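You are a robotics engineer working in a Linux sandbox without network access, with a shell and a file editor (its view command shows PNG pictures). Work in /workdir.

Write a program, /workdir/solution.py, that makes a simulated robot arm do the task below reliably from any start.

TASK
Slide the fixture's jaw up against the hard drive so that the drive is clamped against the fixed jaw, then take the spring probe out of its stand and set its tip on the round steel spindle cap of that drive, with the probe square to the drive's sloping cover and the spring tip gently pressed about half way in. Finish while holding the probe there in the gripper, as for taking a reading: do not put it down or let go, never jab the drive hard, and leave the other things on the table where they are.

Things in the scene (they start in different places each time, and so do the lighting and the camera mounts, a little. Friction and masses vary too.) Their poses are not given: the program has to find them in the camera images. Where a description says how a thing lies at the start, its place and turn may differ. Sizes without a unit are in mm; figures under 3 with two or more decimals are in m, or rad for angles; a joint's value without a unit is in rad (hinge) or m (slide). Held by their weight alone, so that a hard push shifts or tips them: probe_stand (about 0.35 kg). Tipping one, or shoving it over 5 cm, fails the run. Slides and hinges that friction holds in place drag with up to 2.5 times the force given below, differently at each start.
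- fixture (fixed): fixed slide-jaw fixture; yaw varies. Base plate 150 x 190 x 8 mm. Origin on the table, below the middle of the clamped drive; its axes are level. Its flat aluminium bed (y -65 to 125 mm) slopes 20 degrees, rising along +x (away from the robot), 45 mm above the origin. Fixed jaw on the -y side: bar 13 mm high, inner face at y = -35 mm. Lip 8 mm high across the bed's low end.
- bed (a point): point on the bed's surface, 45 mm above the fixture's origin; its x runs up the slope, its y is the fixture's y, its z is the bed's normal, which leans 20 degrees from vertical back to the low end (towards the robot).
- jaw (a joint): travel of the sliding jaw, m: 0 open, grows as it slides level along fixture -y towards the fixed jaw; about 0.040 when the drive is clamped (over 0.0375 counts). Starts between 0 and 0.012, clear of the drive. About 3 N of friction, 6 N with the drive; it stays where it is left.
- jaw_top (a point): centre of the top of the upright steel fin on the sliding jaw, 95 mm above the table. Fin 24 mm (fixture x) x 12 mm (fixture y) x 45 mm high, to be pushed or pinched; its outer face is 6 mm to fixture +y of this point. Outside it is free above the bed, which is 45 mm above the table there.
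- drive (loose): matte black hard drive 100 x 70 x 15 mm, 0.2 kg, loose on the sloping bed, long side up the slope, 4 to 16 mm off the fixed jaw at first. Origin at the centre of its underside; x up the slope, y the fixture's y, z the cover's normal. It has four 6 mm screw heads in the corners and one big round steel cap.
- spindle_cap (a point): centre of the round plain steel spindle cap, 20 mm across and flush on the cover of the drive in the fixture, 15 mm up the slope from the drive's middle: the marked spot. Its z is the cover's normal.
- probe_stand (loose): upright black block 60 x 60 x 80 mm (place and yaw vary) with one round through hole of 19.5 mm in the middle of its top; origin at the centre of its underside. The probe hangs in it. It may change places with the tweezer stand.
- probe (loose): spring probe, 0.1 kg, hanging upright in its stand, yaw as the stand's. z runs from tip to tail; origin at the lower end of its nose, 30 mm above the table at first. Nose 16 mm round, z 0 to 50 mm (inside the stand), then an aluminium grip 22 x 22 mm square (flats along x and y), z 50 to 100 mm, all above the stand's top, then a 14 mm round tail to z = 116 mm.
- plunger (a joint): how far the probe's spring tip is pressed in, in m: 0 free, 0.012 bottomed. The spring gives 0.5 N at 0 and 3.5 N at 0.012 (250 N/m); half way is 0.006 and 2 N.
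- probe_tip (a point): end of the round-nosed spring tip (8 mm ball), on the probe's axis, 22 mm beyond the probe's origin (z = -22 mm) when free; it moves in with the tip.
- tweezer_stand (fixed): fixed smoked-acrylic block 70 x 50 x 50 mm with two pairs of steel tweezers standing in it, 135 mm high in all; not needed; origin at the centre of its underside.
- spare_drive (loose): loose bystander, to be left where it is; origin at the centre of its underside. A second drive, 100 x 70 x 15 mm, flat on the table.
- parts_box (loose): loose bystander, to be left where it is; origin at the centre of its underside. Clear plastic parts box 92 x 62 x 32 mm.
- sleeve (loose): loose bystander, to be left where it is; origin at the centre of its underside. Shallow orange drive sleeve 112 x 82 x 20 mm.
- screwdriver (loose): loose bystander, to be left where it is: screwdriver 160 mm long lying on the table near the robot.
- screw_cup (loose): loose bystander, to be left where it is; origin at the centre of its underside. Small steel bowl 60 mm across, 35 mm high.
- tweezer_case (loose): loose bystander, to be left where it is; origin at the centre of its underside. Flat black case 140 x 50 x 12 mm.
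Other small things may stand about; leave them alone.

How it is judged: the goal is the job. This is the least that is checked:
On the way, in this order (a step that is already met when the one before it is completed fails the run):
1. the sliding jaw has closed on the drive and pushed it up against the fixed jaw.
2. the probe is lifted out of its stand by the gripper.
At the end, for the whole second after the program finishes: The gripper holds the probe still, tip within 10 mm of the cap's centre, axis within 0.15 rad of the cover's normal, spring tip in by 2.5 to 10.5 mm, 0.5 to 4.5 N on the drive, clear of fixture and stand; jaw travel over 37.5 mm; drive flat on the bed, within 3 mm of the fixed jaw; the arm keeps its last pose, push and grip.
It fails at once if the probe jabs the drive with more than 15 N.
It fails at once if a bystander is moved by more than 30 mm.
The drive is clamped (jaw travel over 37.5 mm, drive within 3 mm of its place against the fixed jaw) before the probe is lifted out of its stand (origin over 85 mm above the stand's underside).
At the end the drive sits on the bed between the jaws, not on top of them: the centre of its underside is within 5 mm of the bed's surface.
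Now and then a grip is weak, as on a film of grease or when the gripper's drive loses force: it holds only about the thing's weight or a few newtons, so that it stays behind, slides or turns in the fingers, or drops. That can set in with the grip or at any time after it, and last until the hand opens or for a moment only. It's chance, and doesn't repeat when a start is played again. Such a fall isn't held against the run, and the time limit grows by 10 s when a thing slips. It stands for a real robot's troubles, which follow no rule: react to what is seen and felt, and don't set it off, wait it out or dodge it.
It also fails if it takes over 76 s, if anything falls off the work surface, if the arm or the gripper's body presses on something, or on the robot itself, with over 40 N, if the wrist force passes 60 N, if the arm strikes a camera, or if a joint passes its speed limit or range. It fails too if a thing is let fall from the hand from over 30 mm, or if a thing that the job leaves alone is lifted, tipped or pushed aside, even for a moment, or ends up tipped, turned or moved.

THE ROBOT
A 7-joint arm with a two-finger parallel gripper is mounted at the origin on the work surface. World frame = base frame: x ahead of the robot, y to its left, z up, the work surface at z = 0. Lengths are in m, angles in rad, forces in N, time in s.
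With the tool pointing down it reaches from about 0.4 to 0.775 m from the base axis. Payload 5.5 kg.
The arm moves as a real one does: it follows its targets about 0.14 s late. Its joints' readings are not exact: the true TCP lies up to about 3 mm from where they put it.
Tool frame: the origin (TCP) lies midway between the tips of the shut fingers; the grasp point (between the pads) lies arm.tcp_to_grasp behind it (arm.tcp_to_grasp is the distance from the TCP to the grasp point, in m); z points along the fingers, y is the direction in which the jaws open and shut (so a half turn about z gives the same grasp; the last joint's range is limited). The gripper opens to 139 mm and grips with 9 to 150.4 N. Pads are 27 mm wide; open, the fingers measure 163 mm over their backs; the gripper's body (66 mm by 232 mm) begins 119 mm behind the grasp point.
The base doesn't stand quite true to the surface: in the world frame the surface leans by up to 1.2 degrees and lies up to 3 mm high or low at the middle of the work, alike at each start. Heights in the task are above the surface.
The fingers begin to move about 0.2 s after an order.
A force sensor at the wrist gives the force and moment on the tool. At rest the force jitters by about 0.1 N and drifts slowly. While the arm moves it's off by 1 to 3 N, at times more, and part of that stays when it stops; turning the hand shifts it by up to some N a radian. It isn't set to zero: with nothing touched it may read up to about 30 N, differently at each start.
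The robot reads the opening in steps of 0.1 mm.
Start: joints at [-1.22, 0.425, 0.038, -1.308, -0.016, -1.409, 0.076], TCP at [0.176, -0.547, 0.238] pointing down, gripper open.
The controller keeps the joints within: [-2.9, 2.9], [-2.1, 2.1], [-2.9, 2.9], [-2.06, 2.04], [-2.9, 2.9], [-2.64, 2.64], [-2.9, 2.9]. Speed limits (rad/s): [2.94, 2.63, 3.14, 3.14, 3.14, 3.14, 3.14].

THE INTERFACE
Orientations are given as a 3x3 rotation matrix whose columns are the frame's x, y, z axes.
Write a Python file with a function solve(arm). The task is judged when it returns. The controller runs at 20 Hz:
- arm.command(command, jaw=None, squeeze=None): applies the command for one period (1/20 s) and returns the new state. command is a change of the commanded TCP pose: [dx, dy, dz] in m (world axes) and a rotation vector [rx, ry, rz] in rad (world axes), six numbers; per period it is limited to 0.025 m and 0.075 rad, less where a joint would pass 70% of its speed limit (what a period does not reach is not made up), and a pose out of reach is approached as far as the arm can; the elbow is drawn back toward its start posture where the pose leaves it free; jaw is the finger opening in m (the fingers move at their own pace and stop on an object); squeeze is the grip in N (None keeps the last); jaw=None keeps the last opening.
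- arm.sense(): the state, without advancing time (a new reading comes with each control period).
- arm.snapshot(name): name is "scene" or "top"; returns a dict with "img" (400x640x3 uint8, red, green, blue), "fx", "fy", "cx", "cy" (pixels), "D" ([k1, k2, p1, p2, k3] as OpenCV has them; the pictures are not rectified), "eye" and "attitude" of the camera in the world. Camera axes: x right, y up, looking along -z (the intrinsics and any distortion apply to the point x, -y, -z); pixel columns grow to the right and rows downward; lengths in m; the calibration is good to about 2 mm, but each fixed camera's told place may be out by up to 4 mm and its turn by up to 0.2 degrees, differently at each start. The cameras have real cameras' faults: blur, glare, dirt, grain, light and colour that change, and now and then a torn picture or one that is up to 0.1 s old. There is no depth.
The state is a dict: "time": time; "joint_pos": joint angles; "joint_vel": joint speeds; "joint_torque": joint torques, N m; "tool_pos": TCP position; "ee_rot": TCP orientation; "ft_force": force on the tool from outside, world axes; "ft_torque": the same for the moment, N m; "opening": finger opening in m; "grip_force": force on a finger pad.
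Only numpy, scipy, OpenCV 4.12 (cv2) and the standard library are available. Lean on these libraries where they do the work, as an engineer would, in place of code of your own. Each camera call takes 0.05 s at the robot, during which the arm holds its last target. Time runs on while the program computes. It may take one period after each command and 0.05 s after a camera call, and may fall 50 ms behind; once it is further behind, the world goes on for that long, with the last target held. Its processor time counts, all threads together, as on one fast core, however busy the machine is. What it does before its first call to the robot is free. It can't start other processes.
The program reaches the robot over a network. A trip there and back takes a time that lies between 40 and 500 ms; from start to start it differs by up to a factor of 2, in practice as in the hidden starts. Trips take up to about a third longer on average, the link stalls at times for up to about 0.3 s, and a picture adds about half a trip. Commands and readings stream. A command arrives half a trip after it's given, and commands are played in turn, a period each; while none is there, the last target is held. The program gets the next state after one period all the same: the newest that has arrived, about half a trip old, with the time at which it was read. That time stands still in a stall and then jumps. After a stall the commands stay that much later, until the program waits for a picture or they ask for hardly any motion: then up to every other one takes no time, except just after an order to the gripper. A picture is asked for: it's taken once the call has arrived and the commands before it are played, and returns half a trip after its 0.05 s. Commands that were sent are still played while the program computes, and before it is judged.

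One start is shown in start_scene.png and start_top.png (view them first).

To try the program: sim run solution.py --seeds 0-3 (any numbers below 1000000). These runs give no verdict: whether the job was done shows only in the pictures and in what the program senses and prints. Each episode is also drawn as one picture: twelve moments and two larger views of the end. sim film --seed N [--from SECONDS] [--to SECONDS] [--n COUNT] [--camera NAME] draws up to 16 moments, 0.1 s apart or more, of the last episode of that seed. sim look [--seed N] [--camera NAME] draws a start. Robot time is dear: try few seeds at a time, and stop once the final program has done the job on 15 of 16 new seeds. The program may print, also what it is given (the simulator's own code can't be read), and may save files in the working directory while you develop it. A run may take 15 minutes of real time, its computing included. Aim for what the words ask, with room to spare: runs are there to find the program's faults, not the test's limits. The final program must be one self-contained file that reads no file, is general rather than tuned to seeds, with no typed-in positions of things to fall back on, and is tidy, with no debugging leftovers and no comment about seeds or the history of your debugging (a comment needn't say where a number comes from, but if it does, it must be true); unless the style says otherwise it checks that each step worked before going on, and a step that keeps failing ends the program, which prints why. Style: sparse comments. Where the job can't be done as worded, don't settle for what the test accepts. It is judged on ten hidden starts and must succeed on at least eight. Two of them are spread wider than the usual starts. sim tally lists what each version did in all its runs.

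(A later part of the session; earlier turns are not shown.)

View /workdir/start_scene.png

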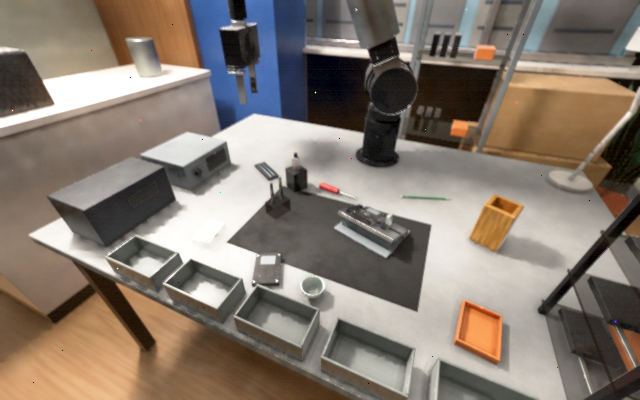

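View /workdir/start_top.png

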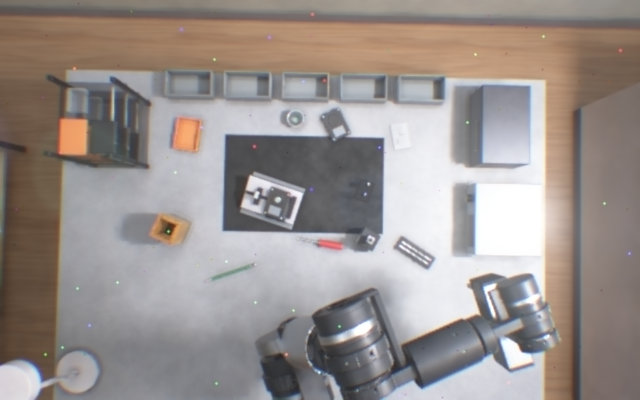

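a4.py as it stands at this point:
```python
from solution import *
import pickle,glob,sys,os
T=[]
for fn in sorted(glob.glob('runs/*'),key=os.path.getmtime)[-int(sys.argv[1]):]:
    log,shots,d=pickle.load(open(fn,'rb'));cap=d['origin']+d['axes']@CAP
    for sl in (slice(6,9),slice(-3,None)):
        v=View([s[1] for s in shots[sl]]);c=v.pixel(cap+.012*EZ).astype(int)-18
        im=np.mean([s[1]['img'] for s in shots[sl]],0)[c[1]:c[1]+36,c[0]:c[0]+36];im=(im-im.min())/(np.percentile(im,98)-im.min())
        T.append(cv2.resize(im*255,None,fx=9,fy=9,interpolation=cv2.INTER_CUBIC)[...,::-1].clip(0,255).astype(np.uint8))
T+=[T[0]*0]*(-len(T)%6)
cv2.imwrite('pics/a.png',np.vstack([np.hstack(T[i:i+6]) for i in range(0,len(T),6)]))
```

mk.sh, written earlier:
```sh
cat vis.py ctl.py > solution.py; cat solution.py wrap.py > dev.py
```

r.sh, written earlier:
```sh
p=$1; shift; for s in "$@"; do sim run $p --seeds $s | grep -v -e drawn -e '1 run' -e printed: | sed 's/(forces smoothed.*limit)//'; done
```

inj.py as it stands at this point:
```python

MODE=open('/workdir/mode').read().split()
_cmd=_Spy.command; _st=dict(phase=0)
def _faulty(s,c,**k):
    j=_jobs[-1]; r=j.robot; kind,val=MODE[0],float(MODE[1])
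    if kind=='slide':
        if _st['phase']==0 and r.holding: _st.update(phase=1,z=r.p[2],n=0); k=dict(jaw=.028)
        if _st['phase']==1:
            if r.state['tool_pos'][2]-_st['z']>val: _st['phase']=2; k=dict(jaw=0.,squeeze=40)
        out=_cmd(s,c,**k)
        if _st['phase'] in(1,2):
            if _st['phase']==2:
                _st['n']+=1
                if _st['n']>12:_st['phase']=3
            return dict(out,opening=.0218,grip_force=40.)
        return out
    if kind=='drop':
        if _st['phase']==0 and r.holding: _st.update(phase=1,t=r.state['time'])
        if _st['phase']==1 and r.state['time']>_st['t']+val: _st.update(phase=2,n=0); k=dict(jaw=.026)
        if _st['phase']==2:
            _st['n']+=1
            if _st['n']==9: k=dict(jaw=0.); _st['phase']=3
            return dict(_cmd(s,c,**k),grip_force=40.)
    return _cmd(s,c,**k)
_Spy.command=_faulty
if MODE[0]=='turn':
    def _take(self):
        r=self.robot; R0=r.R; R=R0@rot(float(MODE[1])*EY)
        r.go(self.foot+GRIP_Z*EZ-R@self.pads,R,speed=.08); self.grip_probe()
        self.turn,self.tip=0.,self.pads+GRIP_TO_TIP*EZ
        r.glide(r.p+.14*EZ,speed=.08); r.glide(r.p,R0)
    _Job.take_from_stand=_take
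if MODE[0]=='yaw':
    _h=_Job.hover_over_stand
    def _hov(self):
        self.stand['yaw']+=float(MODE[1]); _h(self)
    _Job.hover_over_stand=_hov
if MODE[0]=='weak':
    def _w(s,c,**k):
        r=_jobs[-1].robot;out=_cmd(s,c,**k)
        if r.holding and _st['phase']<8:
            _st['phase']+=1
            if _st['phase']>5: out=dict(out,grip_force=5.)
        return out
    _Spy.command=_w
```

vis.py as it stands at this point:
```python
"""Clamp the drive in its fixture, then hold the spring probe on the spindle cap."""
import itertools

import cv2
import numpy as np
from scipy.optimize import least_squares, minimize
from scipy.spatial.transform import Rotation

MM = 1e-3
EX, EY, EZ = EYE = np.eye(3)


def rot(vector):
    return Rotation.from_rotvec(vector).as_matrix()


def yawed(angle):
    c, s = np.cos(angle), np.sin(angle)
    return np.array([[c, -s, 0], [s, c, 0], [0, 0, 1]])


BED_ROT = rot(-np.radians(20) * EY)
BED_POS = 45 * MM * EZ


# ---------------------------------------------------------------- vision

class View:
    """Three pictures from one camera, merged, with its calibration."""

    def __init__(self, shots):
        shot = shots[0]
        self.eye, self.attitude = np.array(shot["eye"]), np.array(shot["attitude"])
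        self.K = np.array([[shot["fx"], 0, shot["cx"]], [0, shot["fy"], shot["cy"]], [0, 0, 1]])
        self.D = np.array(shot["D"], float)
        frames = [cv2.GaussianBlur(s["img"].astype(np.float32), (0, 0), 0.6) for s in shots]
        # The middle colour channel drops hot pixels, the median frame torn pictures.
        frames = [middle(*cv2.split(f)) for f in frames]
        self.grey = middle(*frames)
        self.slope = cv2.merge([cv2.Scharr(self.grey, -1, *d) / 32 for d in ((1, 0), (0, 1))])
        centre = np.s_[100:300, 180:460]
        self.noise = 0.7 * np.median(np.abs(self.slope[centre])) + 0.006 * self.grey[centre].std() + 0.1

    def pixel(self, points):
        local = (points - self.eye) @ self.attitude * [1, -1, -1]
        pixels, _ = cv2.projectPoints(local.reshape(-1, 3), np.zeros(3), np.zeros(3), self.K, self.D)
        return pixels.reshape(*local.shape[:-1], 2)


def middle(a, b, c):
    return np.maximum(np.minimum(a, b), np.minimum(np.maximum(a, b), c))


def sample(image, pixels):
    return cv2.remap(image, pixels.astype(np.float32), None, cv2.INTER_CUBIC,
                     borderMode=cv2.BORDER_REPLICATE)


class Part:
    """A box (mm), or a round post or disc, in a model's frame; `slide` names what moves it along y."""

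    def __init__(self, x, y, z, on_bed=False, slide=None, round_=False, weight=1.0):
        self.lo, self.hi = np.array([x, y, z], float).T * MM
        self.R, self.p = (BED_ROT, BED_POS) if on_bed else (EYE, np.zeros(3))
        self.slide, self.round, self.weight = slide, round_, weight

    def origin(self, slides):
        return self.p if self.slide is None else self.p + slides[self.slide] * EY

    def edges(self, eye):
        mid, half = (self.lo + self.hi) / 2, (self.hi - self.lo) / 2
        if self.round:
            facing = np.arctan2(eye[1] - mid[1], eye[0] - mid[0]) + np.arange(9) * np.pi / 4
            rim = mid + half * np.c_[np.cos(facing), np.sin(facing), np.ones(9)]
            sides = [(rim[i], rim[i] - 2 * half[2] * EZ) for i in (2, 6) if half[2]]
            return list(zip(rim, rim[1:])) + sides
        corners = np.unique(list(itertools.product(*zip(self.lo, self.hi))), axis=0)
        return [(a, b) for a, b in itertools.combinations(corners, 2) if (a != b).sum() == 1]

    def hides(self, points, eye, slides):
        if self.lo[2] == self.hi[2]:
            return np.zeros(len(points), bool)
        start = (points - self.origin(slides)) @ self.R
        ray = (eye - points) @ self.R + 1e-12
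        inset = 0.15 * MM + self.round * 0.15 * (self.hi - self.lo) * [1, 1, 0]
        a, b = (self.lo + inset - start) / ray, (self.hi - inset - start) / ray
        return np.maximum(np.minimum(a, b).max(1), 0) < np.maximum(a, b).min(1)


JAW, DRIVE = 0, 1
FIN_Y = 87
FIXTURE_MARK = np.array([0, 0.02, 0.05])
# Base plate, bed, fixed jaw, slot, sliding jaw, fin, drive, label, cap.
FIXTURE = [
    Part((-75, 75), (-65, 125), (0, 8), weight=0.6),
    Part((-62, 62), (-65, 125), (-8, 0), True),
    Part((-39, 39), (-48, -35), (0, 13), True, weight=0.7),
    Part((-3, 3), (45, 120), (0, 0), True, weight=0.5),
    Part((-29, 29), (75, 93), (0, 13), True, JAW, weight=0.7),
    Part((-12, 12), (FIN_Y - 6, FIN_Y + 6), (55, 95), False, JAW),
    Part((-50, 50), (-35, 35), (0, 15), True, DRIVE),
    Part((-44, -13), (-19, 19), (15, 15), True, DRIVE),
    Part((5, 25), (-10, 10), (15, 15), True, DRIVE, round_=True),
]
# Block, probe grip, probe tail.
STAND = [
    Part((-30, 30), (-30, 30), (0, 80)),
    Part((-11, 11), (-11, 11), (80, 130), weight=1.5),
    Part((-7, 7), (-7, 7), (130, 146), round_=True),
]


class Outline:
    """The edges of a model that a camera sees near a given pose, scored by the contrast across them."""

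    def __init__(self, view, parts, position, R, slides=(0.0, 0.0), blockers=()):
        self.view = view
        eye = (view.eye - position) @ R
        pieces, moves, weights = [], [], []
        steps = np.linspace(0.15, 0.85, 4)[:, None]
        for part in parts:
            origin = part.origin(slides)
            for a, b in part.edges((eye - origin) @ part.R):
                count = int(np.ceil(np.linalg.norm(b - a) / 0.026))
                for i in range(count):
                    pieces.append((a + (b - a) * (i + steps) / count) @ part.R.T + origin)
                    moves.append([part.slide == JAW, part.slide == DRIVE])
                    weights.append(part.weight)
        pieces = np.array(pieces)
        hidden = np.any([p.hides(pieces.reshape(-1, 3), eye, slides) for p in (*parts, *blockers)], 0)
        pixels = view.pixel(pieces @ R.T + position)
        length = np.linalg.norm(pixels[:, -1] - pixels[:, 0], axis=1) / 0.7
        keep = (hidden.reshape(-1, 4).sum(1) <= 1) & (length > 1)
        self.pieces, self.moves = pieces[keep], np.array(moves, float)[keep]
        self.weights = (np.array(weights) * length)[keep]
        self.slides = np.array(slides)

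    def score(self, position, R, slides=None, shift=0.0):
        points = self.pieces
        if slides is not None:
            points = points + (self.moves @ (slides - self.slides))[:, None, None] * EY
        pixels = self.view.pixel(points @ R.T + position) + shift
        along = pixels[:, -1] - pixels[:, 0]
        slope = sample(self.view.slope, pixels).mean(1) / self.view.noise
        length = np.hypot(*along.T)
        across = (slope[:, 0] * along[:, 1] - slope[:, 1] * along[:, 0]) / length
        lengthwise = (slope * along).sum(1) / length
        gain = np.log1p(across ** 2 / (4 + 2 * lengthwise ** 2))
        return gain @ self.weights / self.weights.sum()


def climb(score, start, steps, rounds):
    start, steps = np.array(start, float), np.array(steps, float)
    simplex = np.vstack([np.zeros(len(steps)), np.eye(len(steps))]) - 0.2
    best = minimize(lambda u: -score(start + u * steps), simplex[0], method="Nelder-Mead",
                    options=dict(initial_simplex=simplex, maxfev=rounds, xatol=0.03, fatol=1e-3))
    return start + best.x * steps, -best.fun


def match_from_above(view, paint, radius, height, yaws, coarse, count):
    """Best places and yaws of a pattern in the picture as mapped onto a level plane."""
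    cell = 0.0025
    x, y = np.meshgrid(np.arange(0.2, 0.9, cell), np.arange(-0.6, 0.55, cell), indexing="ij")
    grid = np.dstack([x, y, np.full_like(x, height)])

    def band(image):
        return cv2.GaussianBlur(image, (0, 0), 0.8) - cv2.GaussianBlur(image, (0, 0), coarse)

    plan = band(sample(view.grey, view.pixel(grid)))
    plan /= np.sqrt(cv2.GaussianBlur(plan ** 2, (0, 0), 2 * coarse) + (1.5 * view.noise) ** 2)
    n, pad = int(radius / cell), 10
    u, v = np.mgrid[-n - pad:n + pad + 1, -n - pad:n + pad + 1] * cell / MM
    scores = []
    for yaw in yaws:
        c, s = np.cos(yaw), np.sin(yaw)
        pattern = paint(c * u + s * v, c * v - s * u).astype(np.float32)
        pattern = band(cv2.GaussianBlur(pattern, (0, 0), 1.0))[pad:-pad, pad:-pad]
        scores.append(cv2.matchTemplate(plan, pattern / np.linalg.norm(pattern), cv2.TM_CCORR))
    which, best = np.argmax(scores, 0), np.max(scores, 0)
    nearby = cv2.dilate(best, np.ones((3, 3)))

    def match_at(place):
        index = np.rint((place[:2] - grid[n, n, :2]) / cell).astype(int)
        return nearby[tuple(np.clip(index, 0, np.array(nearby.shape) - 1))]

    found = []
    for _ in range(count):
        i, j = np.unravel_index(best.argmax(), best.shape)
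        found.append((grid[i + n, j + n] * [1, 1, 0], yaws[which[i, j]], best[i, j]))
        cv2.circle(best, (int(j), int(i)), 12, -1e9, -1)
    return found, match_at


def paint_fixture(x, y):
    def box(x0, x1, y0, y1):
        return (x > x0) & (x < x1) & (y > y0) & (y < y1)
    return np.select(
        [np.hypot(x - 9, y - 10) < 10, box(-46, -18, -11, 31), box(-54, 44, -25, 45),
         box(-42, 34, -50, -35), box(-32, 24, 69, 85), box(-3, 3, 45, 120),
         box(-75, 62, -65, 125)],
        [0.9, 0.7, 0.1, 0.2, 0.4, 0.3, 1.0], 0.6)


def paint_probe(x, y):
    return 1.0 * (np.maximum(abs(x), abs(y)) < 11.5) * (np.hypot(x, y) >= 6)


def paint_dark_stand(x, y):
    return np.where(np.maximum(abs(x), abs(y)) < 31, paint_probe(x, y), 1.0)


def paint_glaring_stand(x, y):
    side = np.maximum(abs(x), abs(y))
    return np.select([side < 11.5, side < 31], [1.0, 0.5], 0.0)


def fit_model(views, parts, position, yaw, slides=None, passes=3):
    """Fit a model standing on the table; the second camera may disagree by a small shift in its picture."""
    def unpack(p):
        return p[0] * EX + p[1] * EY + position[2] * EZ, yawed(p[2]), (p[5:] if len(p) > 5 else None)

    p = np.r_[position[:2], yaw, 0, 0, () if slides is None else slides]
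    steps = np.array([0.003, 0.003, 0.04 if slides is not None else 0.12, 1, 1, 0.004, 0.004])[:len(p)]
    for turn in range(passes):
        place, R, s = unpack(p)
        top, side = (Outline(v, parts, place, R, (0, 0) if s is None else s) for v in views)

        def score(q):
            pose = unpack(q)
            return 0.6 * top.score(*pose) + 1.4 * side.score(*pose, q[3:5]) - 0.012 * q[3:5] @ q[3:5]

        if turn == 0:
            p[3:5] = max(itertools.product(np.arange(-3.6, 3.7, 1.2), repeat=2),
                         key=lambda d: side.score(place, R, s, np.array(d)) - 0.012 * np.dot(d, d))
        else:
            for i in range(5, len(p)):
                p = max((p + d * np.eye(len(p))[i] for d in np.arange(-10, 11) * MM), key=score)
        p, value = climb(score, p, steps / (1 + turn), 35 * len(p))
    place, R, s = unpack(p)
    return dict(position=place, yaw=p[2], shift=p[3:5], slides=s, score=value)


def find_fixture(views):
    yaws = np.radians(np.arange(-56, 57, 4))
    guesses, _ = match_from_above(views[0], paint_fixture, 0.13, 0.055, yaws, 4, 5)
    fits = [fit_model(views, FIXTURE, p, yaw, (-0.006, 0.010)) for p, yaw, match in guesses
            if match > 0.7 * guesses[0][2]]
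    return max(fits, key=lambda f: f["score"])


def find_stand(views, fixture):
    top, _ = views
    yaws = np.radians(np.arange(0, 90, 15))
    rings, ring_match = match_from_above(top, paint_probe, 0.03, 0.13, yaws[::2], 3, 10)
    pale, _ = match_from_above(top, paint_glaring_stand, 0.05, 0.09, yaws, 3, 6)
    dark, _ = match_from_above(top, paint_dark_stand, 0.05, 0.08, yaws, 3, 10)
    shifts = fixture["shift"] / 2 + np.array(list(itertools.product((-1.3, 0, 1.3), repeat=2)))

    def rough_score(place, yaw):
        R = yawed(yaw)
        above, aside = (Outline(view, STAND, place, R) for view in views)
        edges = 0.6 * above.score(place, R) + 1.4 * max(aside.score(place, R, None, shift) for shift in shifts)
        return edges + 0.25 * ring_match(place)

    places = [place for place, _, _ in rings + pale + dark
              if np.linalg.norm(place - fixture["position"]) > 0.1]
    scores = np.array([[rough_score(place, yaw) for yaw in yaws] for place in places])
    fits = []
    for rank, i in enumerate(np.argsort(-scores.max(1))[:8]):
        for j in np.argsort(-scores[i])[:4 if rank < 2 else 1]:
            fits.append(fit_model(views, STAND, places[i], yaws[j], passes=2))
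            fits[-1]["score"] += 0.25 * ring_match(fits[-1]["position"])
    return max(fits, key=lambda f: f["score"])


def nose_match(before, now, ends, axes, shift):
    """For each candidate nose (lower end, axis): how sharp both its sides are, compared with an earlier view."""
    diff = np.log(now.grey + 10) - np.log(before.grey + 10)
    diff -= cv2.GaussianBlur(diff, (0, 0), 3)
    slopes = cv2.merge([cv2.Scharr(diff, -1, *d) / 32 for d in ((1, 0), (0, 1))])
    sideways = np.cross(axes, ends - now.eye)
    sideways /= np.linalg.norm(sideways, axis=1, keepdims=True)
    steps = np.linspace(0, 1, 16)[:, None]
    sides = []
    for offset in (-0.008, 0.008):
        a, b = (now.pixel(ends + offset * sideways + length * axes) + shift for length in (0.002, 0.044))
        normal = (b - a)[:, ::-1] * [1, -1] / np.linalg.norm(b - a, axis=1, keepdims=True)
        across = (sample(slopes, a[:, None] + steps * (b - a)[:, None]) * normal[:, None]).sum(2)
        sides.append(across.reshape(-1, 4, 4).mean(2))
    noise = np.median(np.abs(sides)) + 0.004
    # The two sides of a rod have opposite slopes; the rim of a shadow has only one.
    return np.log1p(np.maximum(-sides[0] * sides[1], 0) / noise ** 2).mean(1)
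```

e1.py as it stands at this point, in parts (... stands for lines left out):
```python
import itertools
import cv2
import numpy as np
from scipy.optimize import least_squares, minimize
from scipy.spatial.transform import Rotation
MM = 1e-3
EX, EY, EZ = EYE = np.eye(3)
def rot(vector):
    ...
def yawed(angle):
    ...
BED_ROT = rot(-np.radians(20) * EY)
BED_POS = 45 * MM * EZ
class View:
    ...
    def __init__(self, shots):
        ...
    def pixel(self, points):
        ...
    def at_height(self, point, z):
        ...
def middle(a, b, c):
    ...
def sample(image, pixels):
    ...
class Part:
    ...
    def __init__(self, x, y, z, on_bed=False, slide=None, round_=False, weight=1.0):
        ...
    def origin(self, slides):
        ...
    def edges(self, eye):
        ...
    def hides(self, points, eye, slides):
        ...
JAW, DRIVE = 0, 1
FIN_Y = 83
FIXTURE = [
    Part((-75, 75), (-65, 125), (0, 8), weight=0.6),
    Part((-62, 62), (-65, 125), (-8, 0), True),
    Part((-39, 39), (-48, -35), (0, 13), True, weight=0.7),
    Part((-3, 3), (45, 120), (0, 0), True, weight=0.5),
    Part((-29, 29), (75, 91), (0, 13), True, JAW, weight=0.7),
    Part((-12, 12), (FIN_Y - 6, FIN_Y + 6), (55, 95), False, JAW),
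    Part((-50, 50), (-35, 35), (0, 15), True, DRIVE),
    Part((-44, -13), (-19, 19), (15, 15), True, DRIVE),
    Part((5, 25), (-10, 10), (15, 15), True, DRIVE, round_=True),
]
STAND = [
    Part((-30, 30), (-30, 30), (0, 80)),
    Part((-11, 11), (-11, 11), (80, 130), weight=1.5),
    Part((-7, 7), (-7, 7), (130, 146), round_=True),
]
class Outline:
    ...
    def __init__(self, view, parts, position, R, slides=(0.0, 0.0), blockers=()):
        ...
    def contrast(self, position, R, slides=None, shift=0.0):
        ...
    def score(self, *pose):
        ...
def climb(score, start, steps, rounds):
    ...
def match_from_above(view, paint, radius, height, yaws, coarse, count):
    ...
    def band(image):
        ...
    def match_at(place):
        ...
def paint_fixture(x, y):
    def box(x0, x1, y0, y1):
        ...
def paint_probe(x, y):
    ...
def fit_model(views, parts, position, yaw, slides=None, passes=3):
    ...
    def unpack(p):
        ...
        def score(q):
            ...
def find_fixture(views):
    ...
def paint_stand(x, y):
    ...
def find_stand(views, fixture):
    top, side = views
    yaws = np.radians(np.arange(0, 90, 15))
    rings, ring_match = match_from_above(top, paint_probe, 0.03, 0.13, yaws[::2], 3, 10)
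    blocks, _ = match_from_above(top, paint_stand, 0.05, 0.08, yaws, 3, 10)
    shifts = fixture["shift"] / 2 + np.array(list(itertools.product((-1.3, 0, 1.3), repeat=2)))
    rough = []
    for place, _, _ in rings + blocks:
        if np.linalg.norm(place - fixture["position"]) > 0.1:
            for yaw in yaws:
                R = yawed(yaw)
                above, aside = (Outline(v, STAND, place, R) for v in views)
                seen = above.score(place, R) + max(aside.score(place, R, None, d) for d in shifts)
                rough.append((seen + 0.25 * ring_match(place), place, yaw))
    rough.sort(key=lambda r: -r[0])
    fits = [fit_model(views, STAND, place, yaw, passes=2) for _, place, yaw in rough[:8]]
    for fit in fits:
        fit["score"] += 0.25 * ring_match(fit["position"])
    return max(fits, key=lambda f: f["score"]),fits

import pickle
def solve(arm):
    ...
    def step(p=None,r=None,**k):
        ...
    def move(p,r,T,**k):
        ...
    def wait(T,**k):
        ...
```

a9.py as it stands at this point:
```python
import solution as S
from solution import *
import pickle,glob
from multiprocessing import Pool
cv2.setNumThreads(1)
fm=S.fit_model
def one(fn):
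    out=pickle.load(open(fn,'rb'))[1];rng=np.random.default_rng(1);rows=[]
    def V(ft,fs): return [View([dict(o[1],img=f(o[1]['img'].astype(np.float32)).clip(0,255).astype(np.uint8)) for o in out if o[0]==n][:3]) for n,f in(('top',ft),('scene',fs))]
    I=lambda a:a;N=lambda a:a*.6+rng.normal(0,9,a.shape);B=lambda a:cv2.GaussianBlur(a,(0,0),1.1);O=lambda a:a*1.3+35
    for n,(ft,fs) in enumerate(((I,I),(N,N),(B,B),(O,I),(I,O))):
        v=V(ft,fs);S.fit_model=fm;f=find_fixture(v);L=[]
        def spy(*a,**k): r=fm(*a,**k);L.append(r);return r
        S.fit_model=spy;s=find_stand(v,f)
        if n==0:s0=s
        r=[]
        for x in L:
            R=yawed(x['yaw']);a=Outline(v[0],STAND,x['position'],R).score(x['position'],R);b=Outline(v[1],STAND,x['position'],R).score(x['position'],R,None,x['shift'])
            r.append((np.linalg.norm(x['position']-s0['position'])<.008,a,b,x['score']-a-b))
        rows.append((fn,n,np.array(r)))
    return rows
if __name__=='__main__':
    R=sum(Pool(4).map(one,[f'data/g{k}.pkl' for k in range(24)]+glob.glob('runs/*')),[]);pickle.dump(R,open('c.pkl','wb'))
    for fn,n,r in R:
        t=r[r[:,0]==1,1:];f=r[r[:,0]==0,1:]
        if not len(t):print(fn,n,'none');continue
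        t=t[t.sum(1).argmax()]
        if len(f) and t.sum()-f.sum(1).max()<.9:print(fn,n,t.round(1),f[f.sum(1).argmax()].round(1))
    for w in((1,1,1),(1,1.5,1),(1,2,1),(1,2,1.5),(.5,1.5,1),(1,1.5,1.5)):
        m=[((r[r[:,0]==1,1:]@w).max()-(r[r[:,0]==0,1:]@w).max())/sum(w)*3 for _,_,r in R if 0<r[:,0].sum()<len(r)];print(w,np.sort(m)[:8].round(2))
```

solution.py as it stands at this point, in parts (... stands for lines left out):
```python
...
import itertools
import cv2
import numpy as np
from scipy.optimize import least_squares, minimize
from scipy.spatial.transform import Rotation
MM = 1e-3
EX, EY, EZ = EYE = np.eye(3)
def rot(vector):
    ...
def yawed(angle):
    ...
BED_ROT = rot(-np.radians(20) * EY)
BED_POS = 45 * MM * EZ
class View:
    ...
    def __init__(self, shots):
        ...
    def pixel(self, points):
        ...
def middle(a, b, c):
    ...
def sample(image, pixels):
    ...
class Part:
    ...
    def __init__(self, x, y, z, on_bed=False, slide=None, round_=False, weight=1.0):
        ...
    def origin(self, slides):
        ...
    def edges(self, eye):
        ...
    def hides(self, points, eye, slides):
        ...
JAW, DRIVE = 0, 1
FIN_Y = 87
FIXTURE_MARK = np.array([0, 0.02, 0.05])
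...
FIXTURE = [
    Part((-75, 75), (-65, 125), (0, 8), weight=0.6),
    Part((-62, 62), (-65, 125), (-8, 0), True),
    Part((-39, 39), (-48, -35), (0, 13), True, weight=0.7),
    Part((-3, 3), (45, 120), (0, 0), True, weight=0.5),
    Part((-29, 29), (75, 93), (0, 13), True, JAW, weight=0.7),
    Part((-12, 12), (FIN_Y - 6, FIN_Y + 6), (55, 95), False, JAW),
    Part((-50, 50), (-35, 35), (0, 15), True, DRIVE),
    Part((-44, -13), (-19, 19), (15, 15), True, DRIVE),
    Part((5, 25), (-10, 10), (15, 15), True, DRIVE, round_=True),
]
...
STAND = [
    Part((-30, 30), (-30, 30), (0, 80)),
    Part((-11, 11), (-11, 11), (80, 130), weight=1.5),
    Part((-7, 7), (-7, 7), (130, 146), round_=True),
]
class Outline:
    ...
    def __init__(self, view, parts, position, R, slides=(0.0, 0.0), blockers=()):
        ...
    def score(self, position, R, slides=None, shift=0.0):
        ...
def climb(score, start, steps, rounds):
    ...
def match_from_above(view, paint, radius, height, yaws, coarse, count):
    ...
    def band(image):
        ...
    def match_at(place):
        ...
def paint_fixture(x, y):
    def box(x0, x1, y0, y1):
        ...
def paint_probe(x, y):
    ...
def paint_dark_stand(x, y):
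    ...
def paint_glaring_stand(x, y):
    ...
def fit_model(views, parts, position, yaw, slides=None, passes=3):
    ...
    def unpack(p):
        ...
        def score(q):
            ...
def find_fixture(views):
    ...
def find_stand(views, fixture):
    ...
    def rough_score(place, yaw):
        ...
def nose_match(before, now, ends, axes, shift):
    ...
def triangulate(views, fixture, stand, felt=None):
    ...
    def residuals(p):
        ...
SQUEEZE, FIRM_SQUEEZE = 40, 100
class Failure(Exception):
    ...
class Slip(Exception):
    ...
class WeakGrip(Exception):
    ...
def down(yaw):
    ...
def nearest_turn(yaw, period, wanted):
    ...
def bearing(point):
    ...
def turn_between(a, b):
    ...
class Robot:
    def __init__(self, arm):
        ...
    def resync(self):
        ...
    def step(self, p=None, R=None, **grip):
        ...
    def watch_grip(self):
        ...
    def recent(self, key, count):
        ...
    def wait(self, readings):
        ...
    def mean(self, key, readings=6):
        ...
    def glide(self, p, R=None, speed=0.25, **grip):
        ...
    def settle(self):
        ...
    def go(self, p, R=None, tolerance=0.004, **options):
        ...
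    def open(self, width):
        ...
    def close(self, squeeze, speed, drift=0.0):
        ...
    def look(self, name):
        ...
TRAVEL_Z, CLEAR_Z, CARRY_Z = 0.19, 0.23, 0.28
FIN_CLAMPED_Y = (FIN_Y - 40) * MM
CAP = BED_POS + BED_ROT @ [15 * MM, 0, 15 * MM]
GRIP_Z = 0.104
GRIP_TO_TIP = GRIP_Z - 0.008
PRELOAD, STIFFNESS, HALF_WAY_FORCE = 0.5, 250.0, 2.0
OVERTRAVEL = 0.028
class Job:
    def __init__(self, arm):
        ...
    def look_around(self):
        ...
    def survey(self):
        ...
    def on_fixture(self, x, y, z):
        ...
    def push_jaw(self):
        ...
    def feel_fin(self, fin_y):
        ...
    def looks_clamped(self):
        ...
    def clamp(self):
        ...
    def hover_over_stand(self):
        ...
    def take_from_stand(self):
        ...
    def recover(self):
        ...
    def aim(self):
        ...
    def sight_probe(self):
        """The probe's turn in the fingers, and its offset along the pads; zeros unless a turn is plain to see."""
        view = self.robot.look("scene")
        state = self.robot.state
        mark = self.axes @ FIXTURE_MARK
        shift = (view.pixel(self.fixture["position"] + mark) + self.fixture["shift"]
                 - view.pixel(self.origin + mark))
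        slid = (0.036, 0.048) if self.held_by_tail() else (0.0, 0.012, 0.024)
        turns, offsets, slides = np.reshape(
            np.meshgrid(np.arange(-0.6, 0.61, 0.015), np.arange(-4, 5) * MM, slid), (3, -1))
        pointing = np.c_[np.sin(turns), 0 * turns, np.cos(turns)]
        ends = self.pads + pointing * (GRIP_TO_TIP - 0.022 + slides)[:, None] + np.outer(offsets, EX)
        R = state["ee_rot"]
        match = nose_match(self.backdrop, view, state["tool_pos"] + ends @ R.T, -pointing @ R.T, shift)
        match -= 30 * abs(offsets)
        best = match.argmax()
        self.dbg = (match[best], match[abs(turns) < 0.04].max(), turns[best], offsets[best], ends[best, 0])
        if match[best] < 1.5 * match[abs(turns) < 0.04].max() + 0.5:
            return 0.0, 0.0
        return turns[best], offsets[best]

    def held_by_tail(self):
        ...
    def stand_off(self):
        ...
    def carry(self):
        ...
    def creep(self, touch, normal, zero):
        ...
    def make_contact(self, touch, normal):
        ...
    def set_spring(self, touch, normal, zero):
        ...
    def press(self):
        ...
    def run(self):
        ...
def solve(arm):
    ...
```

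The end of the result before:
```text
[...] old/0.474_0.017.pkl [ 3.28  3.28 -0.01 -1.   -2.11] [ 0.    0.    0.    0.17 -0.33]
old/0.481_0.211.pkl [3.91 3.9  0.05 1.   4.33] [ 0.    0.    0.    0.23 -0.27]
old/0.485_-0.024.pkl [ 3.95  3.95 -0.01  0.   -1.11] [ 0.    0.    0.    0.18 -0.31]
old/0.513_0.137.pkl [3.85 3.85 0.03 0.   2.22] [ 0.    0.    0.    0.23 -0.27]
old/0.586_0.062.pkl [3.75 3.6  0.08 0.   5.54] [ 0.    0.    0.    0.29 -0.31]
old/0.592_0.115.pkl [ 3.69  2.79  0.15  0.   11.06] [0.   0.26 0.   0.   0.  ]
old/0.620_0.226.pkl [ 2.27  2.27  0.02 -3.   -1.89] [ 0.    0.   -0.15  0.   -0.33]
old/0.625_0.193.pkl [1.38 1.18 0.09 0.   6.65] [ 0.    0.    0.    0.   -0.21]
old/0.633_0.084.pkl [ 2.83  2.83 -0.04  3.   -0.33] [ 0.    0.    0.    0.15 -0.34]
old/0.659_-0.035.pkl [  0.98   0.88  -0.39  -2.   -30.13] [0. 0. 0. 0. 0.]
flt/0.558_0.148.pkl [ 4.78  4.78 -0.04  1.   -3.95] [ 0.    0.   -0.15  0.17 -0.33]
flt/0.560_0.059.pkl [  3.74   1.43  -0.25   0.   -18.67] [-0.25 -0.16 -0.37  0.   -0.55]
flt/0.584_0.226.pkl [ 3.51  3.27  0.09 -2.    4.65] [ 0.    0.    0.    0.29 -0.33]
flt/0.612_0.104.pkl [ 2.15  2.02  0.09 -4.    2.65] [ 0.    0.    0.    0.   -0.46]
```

```bash
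cd /workdir; sed -i '/self.dbg/d; s/< 1.5 \* match\[abs(turns) < 0.04\].max() + 0.5/< 1.4 * match[abs(turns) < 0.04].max() + 0.4/' ctl.py; sh mk.sh
sed -i 's/; self.grip_probe()/; r.close(40,.04); r.holding=40/; /self.turn,self.tip/d' inj.py; cat dev.py inj.py > fault.py
t(){ echo "$2 $3" > mode; echo "== $2 $3"; sh r.sh fault.py $1; }
sh r.sh dev.py 2002; t 22 turn -0.25; t 1 slide 0.0015; python3 a4.py 3
```

View /workdir/pics/a.png

```text
seed 2002: ran (46.23 s, 1.51 s of it while the program computed)
  peaks : {'wrist_N': 23.82, 'joint_speed': 0.37}
    jaw stopped -2.2 mm from where expected, under 22.0 N
    holding the probe on the cap: 1.95 N, tip about 5.8 mm in, hand 0.2 mm off its line
    saved 0.486_0.166 5.1 7.9 [ 0.0013 -0.0034  0.0024]
== turn -0.25
seed 22: ran (49.87 s, 1.57 s of it while the program computed)
  peaks : {'wrist_N': 22.32, 'joint_speed': 0.56}
    jaw stopped -1.1 mm from where expected, under 21.8 N
    the probe has turned 0.21 rad in the fingers
    holding the probe on the cap: 2.08 N, tip about 6.3 mm in, hand 0.4 mm off its line
    saved 0.591_0.170 6.7 8.0 [0.0015 0.0007 0.0003]
== slide 0.0015
seed 1: ran (40.01 s, 1.65 s of it while the program computed)
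  peaks : {'wrist_N': 26.0, 'joint_speed': 0.39}
    jaw stopped -1.0 mm from where expected, under 21.8 N
    holding the probe on the cap: 1.93 N, tip about 5.7 mm in, hand 0.4 mm off its line
    saved 0.625_0.193 5.9 7.3 [ 0.0089 -0.0049 -0.0016]
```

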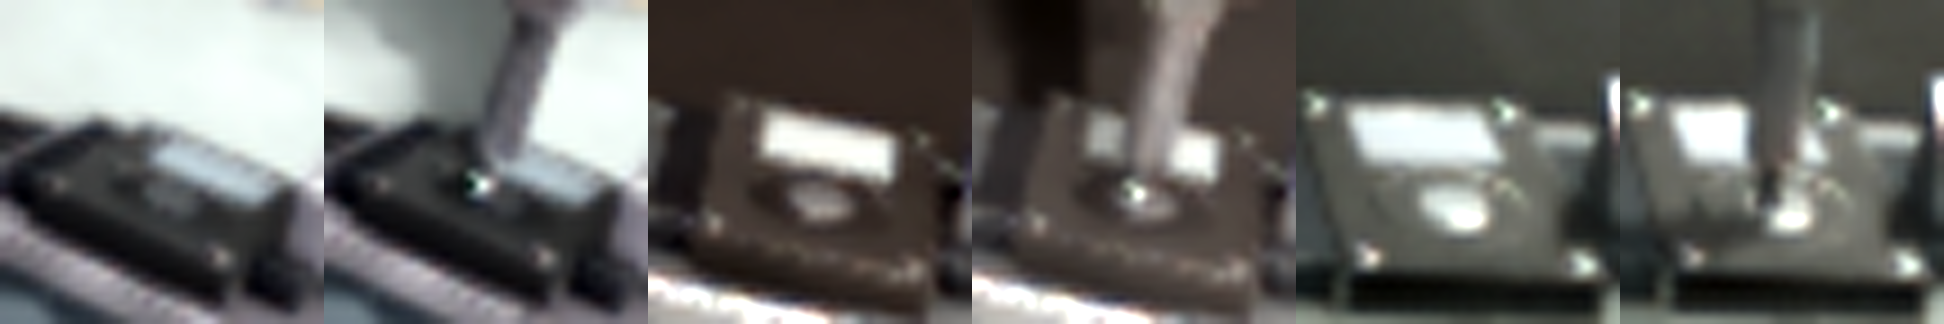

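```bash
cd /workdir; python3 -m pyflakes solution.py 2>/dev/null; grep -n "self.tip\|dbg\|silhouette\|change_map" solution.py; md5sum solution.py; sh r.sh solution.py $(seq 3000 3007)
```

```text
5dbb67e71ca2ec0dcd9ce6a7d04de24b  solution.py
seed 3000: ran (48.59 s, 1.62 s of it while the program computed)
  peaks : {'wrist_N': 22.82, 'joint_speed': 0.58}
    jaw stopped -3.8 mm from where expected, under 22.0 N
    the grip is weak: taking hold again
    holding the probe on the cap: 2.01 N, tip about 6.1 mm in, hand 0.2 mm off its line
seed 3001: ran (39.21 s, 1.59 s of it while the program computed)
  peaks : {'wrist_N': 24.96, 'joint_speed': 0.38}
    jaw stopped -0.1 mm from where expected, under 22.1 N
    holding the probe on the cap: 1.89 N, tip about 5.6 mm in, hand 0.4 mm off its line
seed 3002: ran (46.85 s, 1.63 s of it while the program computed)
  peaks : {'wrist_N': 23.93, 'joint_speed': 0.38}
    jaw stopped -1.9 mm from where expected, under 21.6 N
    holding the probe on the cap: 1.83 N, tip about 5.3 mm in, hand 0.4 mm off its line
seed 3003: ran (41.73 s, 1.66 s of it while the program computed)
  peaks : {'wrist_N': 22.86, 'joint_speed': 0.38}
    jaw stopped -0.4 mm from where expected, under 21.8 N
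    holding the probe on the cap: 2.13 N, tip about 6.5 mm in, hand 0.4 mm off its line
seed 3004: ran (43.35 s, 1.65 s of it while the program computed)
  peaks : {'wrist_N': 22.88, 'joint_speed': 0.37}
    jaw stopped -3.9 mm from where expected, under 22.0 N
    holding the probe on the cap: 2.17 N, tip about 6.7 mm in, hand 0.0 mm off its line
seed 3005: ran (44.2 s, 1.67 s of it while the program computed)
  peaks : {'wrist_N': 23.38, 'joint_speed': 0.38}
    jaw stopped +1.6 mm from where expected, under 22.0 N
    holding the probe on the cap: 1.90 N, tip about 5.6 mm in, hand 0.4 mm off its line
seed 3006: ran (46.48 s, 1.62 s of it while the program computed)
  peaks : {'wrist_N': 23.18, 'joint_speed': 0.42}
    jaw stopped +2.0 mm from where expected, under 22.0 N
    holding the probe on the cap: 1.89 N, tip about 5.6 mm in, hand 1.4 mm off its line
seed 3007: ran (12.74 s, 4.41 s of it while the program computed)
  peaks : {'wrist_N': 0.06, 'joint_speed': 0.0}
    stopped: cannot make out the fixture and the probe in the pictures
```

```bash
cd /workdir; sh r.sh grab.py 3007; python3 - <<'E'
from solution import *
import pickle
s,out=pickle.load(open('data/g24.pkl','rb'));V=[View([o for m,o in out if m==n]) for n in('top','scene')]
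f=find_fixture(V);print(f,find_stand(V,f),[v.noise for v in V])
print(match_from_above(V[0], paint_fixture, 0.13, 0.055, np.radians(np.arange(-56, 57, 4)), 4, 5)[0])
cv2.imwrite('pics/a.png',np.vstack([cv2.resize(np.hstack([out[i][1]['img'][100:300,170:470,::-1] for i in ii]),None,fx=3,fy=3,interpolation=2) for ii in((0,1),(4,5))]))
E
```

View /workdir/pics/a.png

```text
seed 3007: ran (3.68 s)
  peaks : {'wrist_N': 0.06, 'joint_speed': 0.0}
    24 2.2583
{'position': array([0.59274175, 0.12092213, 0.        ]), 'yaw': np.float64(0.1073073125101326), 'shift': array([-0.23776631,  0.18596962]), 'slides': array([-0.00398135,  0.01050163]), 'score': np.float64(6.292805398523496)} {'position': array([0.61797607, 0.23041388, 0.        ]), 'yaw': np.float64(0.03713414725728617), 'shift': array([-3.37038224,  0.78635013]), 'slides': None, 'score': np.float64(4.967121617679567)} [np.float32(0.5120018), np.float32(0.976393)]
[(array([0.5925, 0.1225, 0.    ]), np.float64(0.13962634015954636), np.float32(49.308815)), (array([0.59  , 0.0875, 0.    ]), np.float64(0.06981317007977318), np.float32(25.660227)), (array([0.635 , 0.1275, 0.    ]), np.float64(0.13962634015954636), np.float32(21.456215)), (array([ 0.575 , -0.0775,  0.    ]), np.float64(0.767944870877505), np.float32(19.795488)), (array([0.5525, 0.115 , 0.    ]), np.float64(0.13962634015954636), np.float32(19.399511))]
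```

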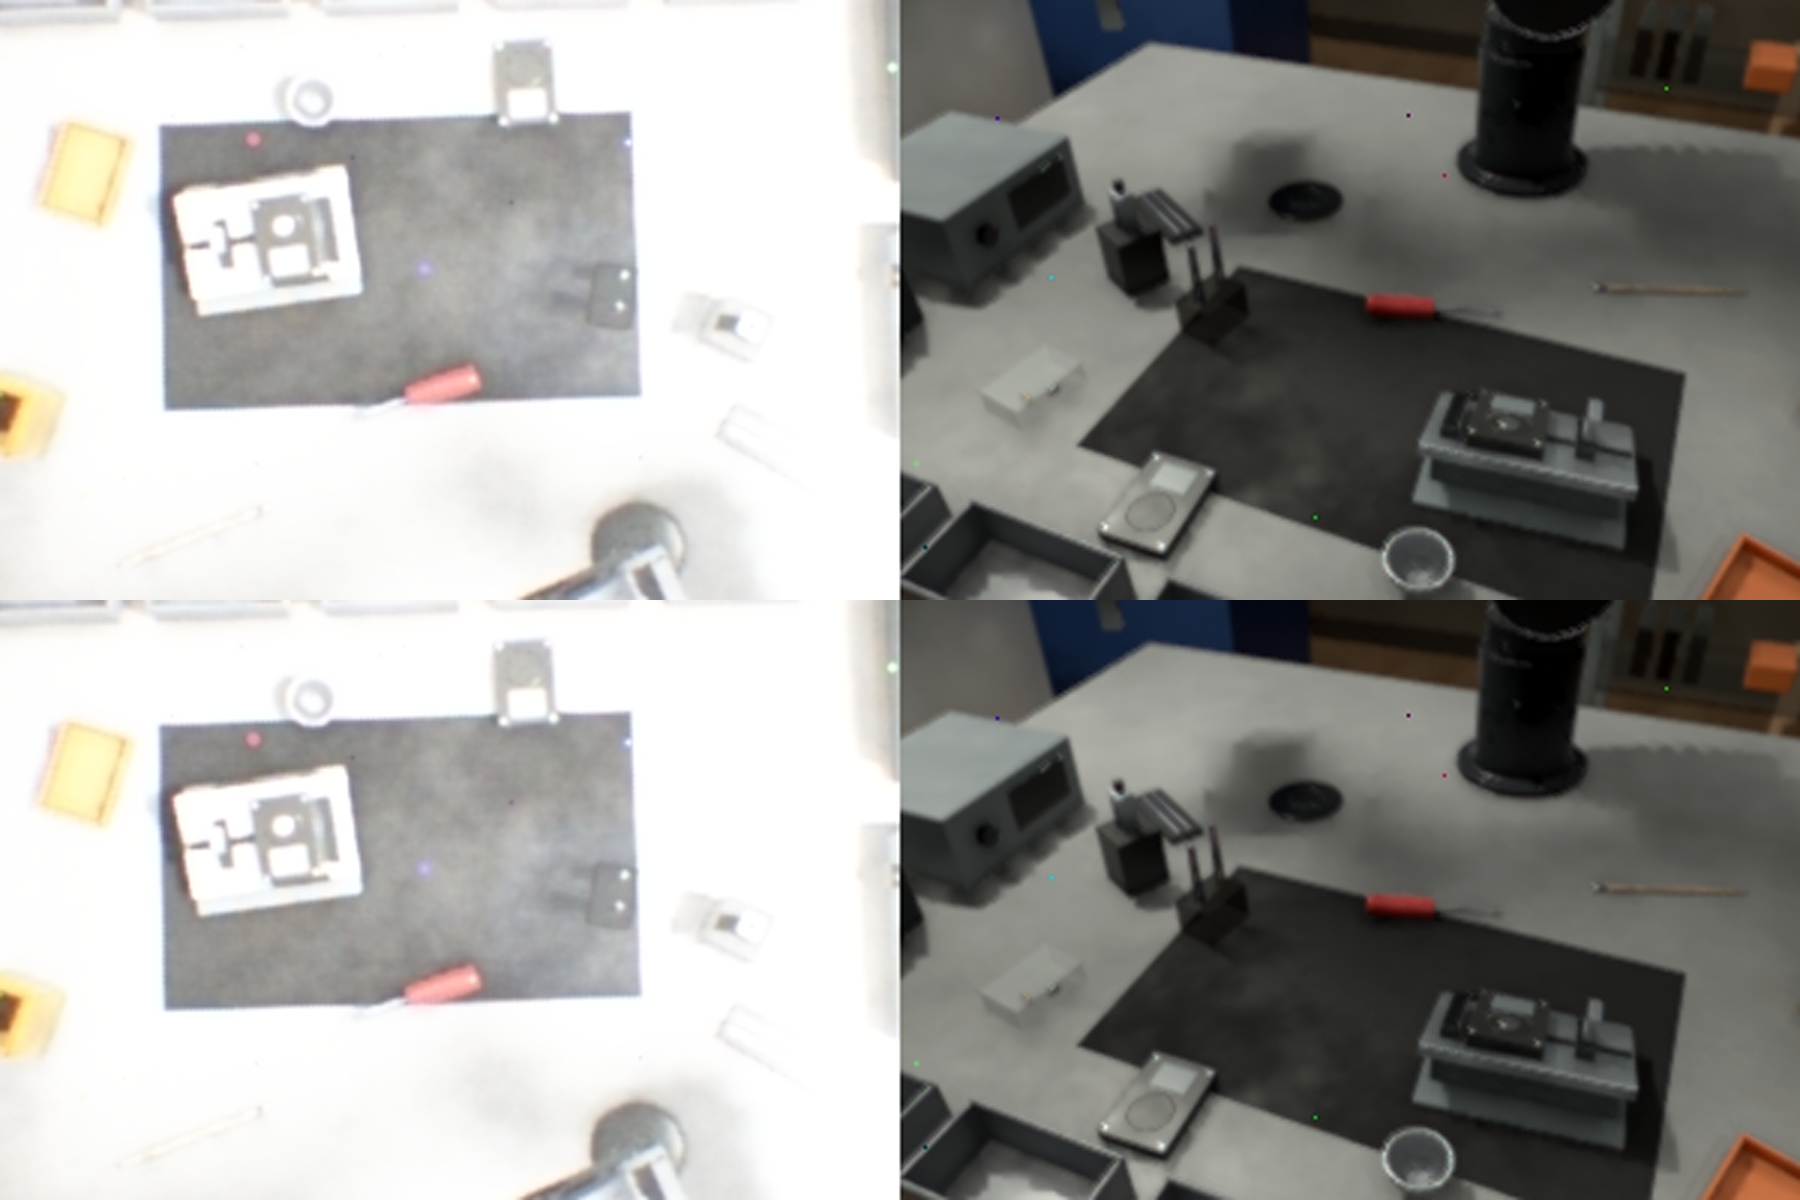

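```bash
cd /workdir; python3 - <<'E'
s=open('vis.py').read()
def rep(a,b):
    global s
    assert a in s,a
    s=s.replace(a,b)
rep('''def find_stand(''','''def sweep_table(view, parts, yaws, shift, count):
    """Places where a model's edges fit one picture best, searched tile by tile."""
    offsets = np.mgrid[-0.05:0.049:0.005, -0.05:0.049:0.005].reshape(2, -1).T
    slope = cv2.GaussianBlur(view.slope, (0, 0), 0.7) / view.noise
    found = []
    for x, y in itertools.product(np.arange(0.33, 0.8, 0.1), np.arange(-0.53, 0.3, 0.1)):
        centre, scores = np.array([x, y, 0]), []
        for yaw in yaws:
            outline = Outline(view, parts, centre, yawed(yaw))
            ends = outline.pieces[:, [0, -1]] @ yawed(yaw).T + centre
            along = np.diff(view.pixel(ends), axis=1)[:, 0]
            along /= np.linalg.norm(along, axis=1, keepdims=True)
            here, ahead, left = (view.pixel(ends.mean(1) + 0.01 * d) for d in (0, EX, EY))
            pixels = here + shift + np.tensordot(offsets / 0.01, [ahead - here, left - here], 1)
            scores.append(edge_gain(sample(slope, pixels), along) @ outline.weights / outline.weights.sum())
        best = np.max(scores, 0)
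        found.append((best.max(), centre + np.r_[offsets[best.argmax()], 0]))
    return [place for _, place in sorted(found, key=lambda f: -f[0])[:count]]


def find_stand(''')
rep('''        slope = sample(self.view.slope, pixels).mean(1) / self.view.noise
        length = np.hypot(*along.T)
        across = (slope[:, 0] * along[:, 1] - slope[:, 1] * along[:, 0]) / length
        lengthwise = (slope * along).sum(1) / length
        gain = np.log1p(across ** 2 / (4 + 2 * lengthwise ** 2))
        return gain @ self.weights / self.weights.sum()
''','''        slope = sample(self.view.slope, pixels).mean(1) / self.view.noise
        return edge_gain(slope, along / np.hypot(*along.T)[:, None]) @ self.weights / self.weights.sum()


def edge_gain(slope, along):
    across = slope[..., 0] * along[:, 1] - slope[..., 1] * along[:, 0]
    lengthwise = slope[..., 0] * along[:, 0] + slope[..., 1] * along[:, 1]
    return np.log1p(across ** 2 / (4 + 2 * lengthwise ** 2))
''')
rep("    top, _ = views\n","    top, side = views\n")
rep('''    places = [place for place, _, _ in rings + pale + dark
              if np.linalg.norm(place - fixture["position"]) > 0.1]
''','''    places = [place for place, _, _ in rings + pale + dark] + sweep_table(side, STAND, yaws, fixture["shift"] / 2, 10)
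    places = [place for place in places if np.linalg.norm(place - fixture["position"]) > 0.12]
''')
rep('''    return max(fits, key=lambda f: f["score"])


def nose''','''    return max(fits, key=lambda f: f["score"])


def nose''')
rep("return edges + 0.25 * ring_match(place)","return edges + ring_bonus(place)")
rep('''+= 0.25 * ring_match(fits[-1]["position"])''','''+= ring_bonus(fits[-1]["position"])''')
rep("    def rough_score","    def ring_bonus(place):\n        return 0.25 * max(ring_match(place), 10)\n\n    def rough_score")
open('vis.py','w').write(s)
E
sh mk.sh; cat > a9.py <<'E'
import solution as S
from solution import *
import pickle,glob,time
from multiprocessing import Pool
cv2.setNumThreads(1)
fm=S.fit_model
def one(fn):
    out=pickle.load(open(fn,'rb'))[1];rng=np.random.default_rng(1);rows=[]
    def V(ft,fs): return [View([dict(o[1],img=f(o[1]['img'].astype(np.float32)).clip(0,255).astype(np.uint8)) for o in out if o[0]==n][:3]) for n,f in(('top',ft),('scene',fs))]
    I=lambda a:a;N=lambda a:a*.6+rng.normal(0,9,a.shape);B=lambda a:cv2.GaussianBlur(a,(0,0),1.1)
    def G(k):
        def g(a):
            c=v0[0].pixel(s0['position']+.08*EZ);y,x=np.mgrid[:400,:640];w=np.exp(-((x-c[0])**2+(y-c[1])**2)/2/60**2)[...,None]
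            return a+w*k
        return g
    for n,(ft,fs) in enumerate(((I,I),(N,N),(B,B),(G(130),I),(G(175),I))):
        v=V(ft,fs);S.fit_model=fm;f=find_fixture(v);L=[]
        def spy(*a,**k): r=fm(*a,**k);L.append(r);return r
        S.fit_model=spy;t=time.process_time();s=find_stand(v,f);t=time.process_time()-t
        if n==0:s0=s;v0=v;f0=f
        r=[]
        for x in L:
            R=yawed(x['yaw']);a=Outline(v[0],STAND,x['position'],R).score(x['position'],R);b=Outline(v[1],STAND,x['position'],R).score(x['position'],R,None,x['shift'])
            r.append((np.linalg.norm(x['position']-s0['position'])<.02,a,b,x['score']-.6*a-1.4*b,x['score']))
        felt=triangulate(v0,f0,s0)[0]
        e=np.linalg.norm((triangulate(v0,f0,s,felt)[1]-triangulate(v0,f0,s0,felt)[1])[:2])*1e3
        rows.append((fn,n,np.array(r),e,abs((np.degrees(s['yaw']-s0['yaw'])+45)%90-45),s0['position'],t))
    return rows
if __name__=='__main__':
    R=sum(Pool(4).map(one,[f'data/g{k}.pkl' for k in range(25)]+glob.glob('runs/*')),[])
    print([r[5] for r in R if 'g24' in r[0]][0],np.mean([r[6] for r in R]))
    for fn,n,r,e,ey,_,_ in R:
        t=r[r[:,0]==1,1:];f=r[r[:,0]==0,1:]
        if not len(t):print(fn,n,'none',r[:,-1].max().round(1));continue
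        t=t[t[:,-1].argmax()];f=f[f[:,-1].argmax()] if len(f) else t*0
        if t[-1]-f[-1]<.6 or e>3 or ey>8 or t[-1]<5.8 or 'g24' in fn:print(fn,n,t.round(1),f.round(1),round(e,1),round(ey))
E
OMP_NUM_THREADS=1 python3 a9.py
```

```text
[ 0.46589612 -0.38010348  0.        ] 1.3527912514171427
data/g0.pkl 3 [1.2 2.  3.2 6.7] [2.  1.4 2.4 5.5] 3.9 1
data/g0.pkl 4 [0.  2.  2.5 5.3] [2.  1.4 2.3 5.5] 876.6 42
data/g1.pkl 2 [2.4 1.1 3.  6. ] [1.7 1.5 2.4 5.5] 1.0 1
data/g1.pkl 4 [1.9 1.5 2.3 5.6] [0.9 1.8 2.4 5.4] 1.4 0
data/g3.pkl 4 [0.3 2.4 2.5 6. ] [2.1 1.7 2.4 6. ] 860.1 16
data/g4.pkl 4 [1.2 1.7 2.5 5.6] [1.4 1.5 2.5 5.5] 0.2 0
data/g5.pkl 1 [1.6 1.1 2.9 5.5] [0.6 1.5 2.5 5. ] 0.5 1
data/g5.pkl 2 [2.1 1.3 2.7 5.8] [1.3 1.4 2.5 5.2] 0.8 1
data/g5.pkl 3 [2.  1.4 2.7 5.8] [1.2 1.5 2.5 5.3] 0.2 0
data/g5.pkl 4 [0.5 1.4 2.5 4.7] [1.3 1.5 2.4 5.3] 269.7 1
data/g6.pkl 4 [1.1 1.7 2.5 5.5] [1.6 1.2 2.5 5.1] 2.5 2
data/g7.pkl 3 [1.9 1.6 2.5 5.9] [1.5 1.6 2.5 5.6] 0.6 0
data/g7.pkl 4 [0.6 1.6 2.5 5.1] [2.4 1.4 2.3 5.7] 685.9 6
data/g9.pkl 3 [0.2 2.1 2.5 5.5] [2.1 1.3 2.5 5.6] 467.7 21
data/g9.pkl 4 [0.  2.1 2.5 5.4] [2.1 1.3 2.5 5.6] 467.7 21
data/g10.pkl 4 [0.  2.  2.5 5.3] [2.4 1.7 2.4 6.2] 807.3 26
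data/g11.pkl 2 [1.2 1.8 2.8 6. ] [1.1 1.7 2.4 5.5] 0.3 0
data/g11.pkl 3 [0.  2.2 2.5 5.6] [0.  1.8 2.5 5. ] 1.8 0
data/g11.pkl 4 [0.  2.2 2.5 5.6] [1.2 1.3 2.5 5. ] 1.8 0
data/g12.pkl 4 [0.7 1.8 2.5 5.4] [1.6 1.4 2.5 5.3] 3.3 2
data/g13.pkl 4 [0.6 2.1 2.8 6.1] [2.5 1.7 2.1 6.1] 0.6 1
data/g14.pkl 2 [1.6 1.5 2.5 5.6] [1.4 1.  2.5 4.8] 3.3 0
data/g14.pkl 4 [0.3 1.7 2.5 5.1] [1.6 0.9 2.4 4.6] 5.1 1
data/g15.pkl 4 [0.8 2.  2.5 5.8] [0.8 1.8 2.4 5.3] 0.4 1
data/g16.pkl 3 [1.1 2.  2.4 5.8] [0.6 1.9 2.5 5.5] 1.3 0
data/g16.pkl 4 [0.5 2.  2.4 5.5] [0.3 1.9 2.5 5.4] 2.1 1
data/g17.pkl 4 [0.1 2.1 2.4 5.5] [2.6 1.6 2.4 6.2] 899.1 7
data/g18.pkl 4 [0.8 2.3 2.5 6.2] [0.7 1.6 2.4 5. ] 4.4 0
data/g20.pkl 1 [1.3 1.5 3.2 6. ] [1.7 1.4 2.5 5.4] 0.4 1
data/g20.pkl 2 [1.4 1.5 2.8 5.8] [1.8 1.7 2.5 5.9] 199.5 7
data/g20.pkl 4 [1.4 1.9 2.5 6. ] [0.9 1.8 2.5 5.6] 0.5 0
data/g21.pkl 4 [0.3 2.1 2.5 5.6] [1.  1.3 2.5 4.9] 17.5 1
data/g22.pkl 4 [1.2 1.8 2.5 5.7] [1.7 1.2 2.4 5. ] 1.5 0
data/g23.pkl 4 [1.5 1.6 2.5 5.6] [1.  1.7 2.5 5.4] 1.3 0
data/g24.pkl 0 [1.2 2.3 2.5 6.5] [1.3 2.2 2.3 6.2] 0.0 0
data/g24.pkl 1 [0.8 1.8 2.5 5.5] [0.6 1.6 2.5 5.1] 2.2 0
data/g24.pkl 2 [1.  2.  2.5 5.8] [1.5 2.  2.2 5.9] 25.3 0
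data/g24.pkl 3 [0.  2.3 2.5 5.7] [0.6 2.1 2.5 5.8] 138.7 1
data/g24.pkl 4 [0.  2.3 2.5 5.7] [0.  2.1 2.5 5.4] 6.9 0
runs/0.605_0.015.pkl 4 [1.5 1.6 2.5 5.6] [2.1 1.5 2.5 5.8] 595.3 33
runs/0.544_0.245.pkl 4 [0.8 1.8 2.5 5.4] [1.5 1.4 2.3 5.1] 3.1 3
runs/0.625_0.193.pkl 2 [2.4 1.1 3.  6. ] [1.7 1.5 2.4 5.5] 1.0 1
runs/0.625_0.193.pkl 4 [2.  1.5 2.3 5.6] [0.9 1.8 2.3 5.4] 1.7 1
runs/0.486_0.166.pkl 3 [0.3 2.  2.5 5.4] [1.3 1.4 2.5 5.2] 7.3 0
runs/0.486_0.166.pkl 4 [0.  1.9 2.6 5.2] [1.4 1.4 2.5 5.3] 347.3 20
runs/0.592_0.115.pkl 4 [0.2 2.1 2.4 5.5] [2.6 1.6 2.3 6.2] 897.9 7
runs/0.591_0.170.pkl 4 [1.  1.8 2.6 5.7] [1.7 1.2 2.4 5. ] 2.2 1
```

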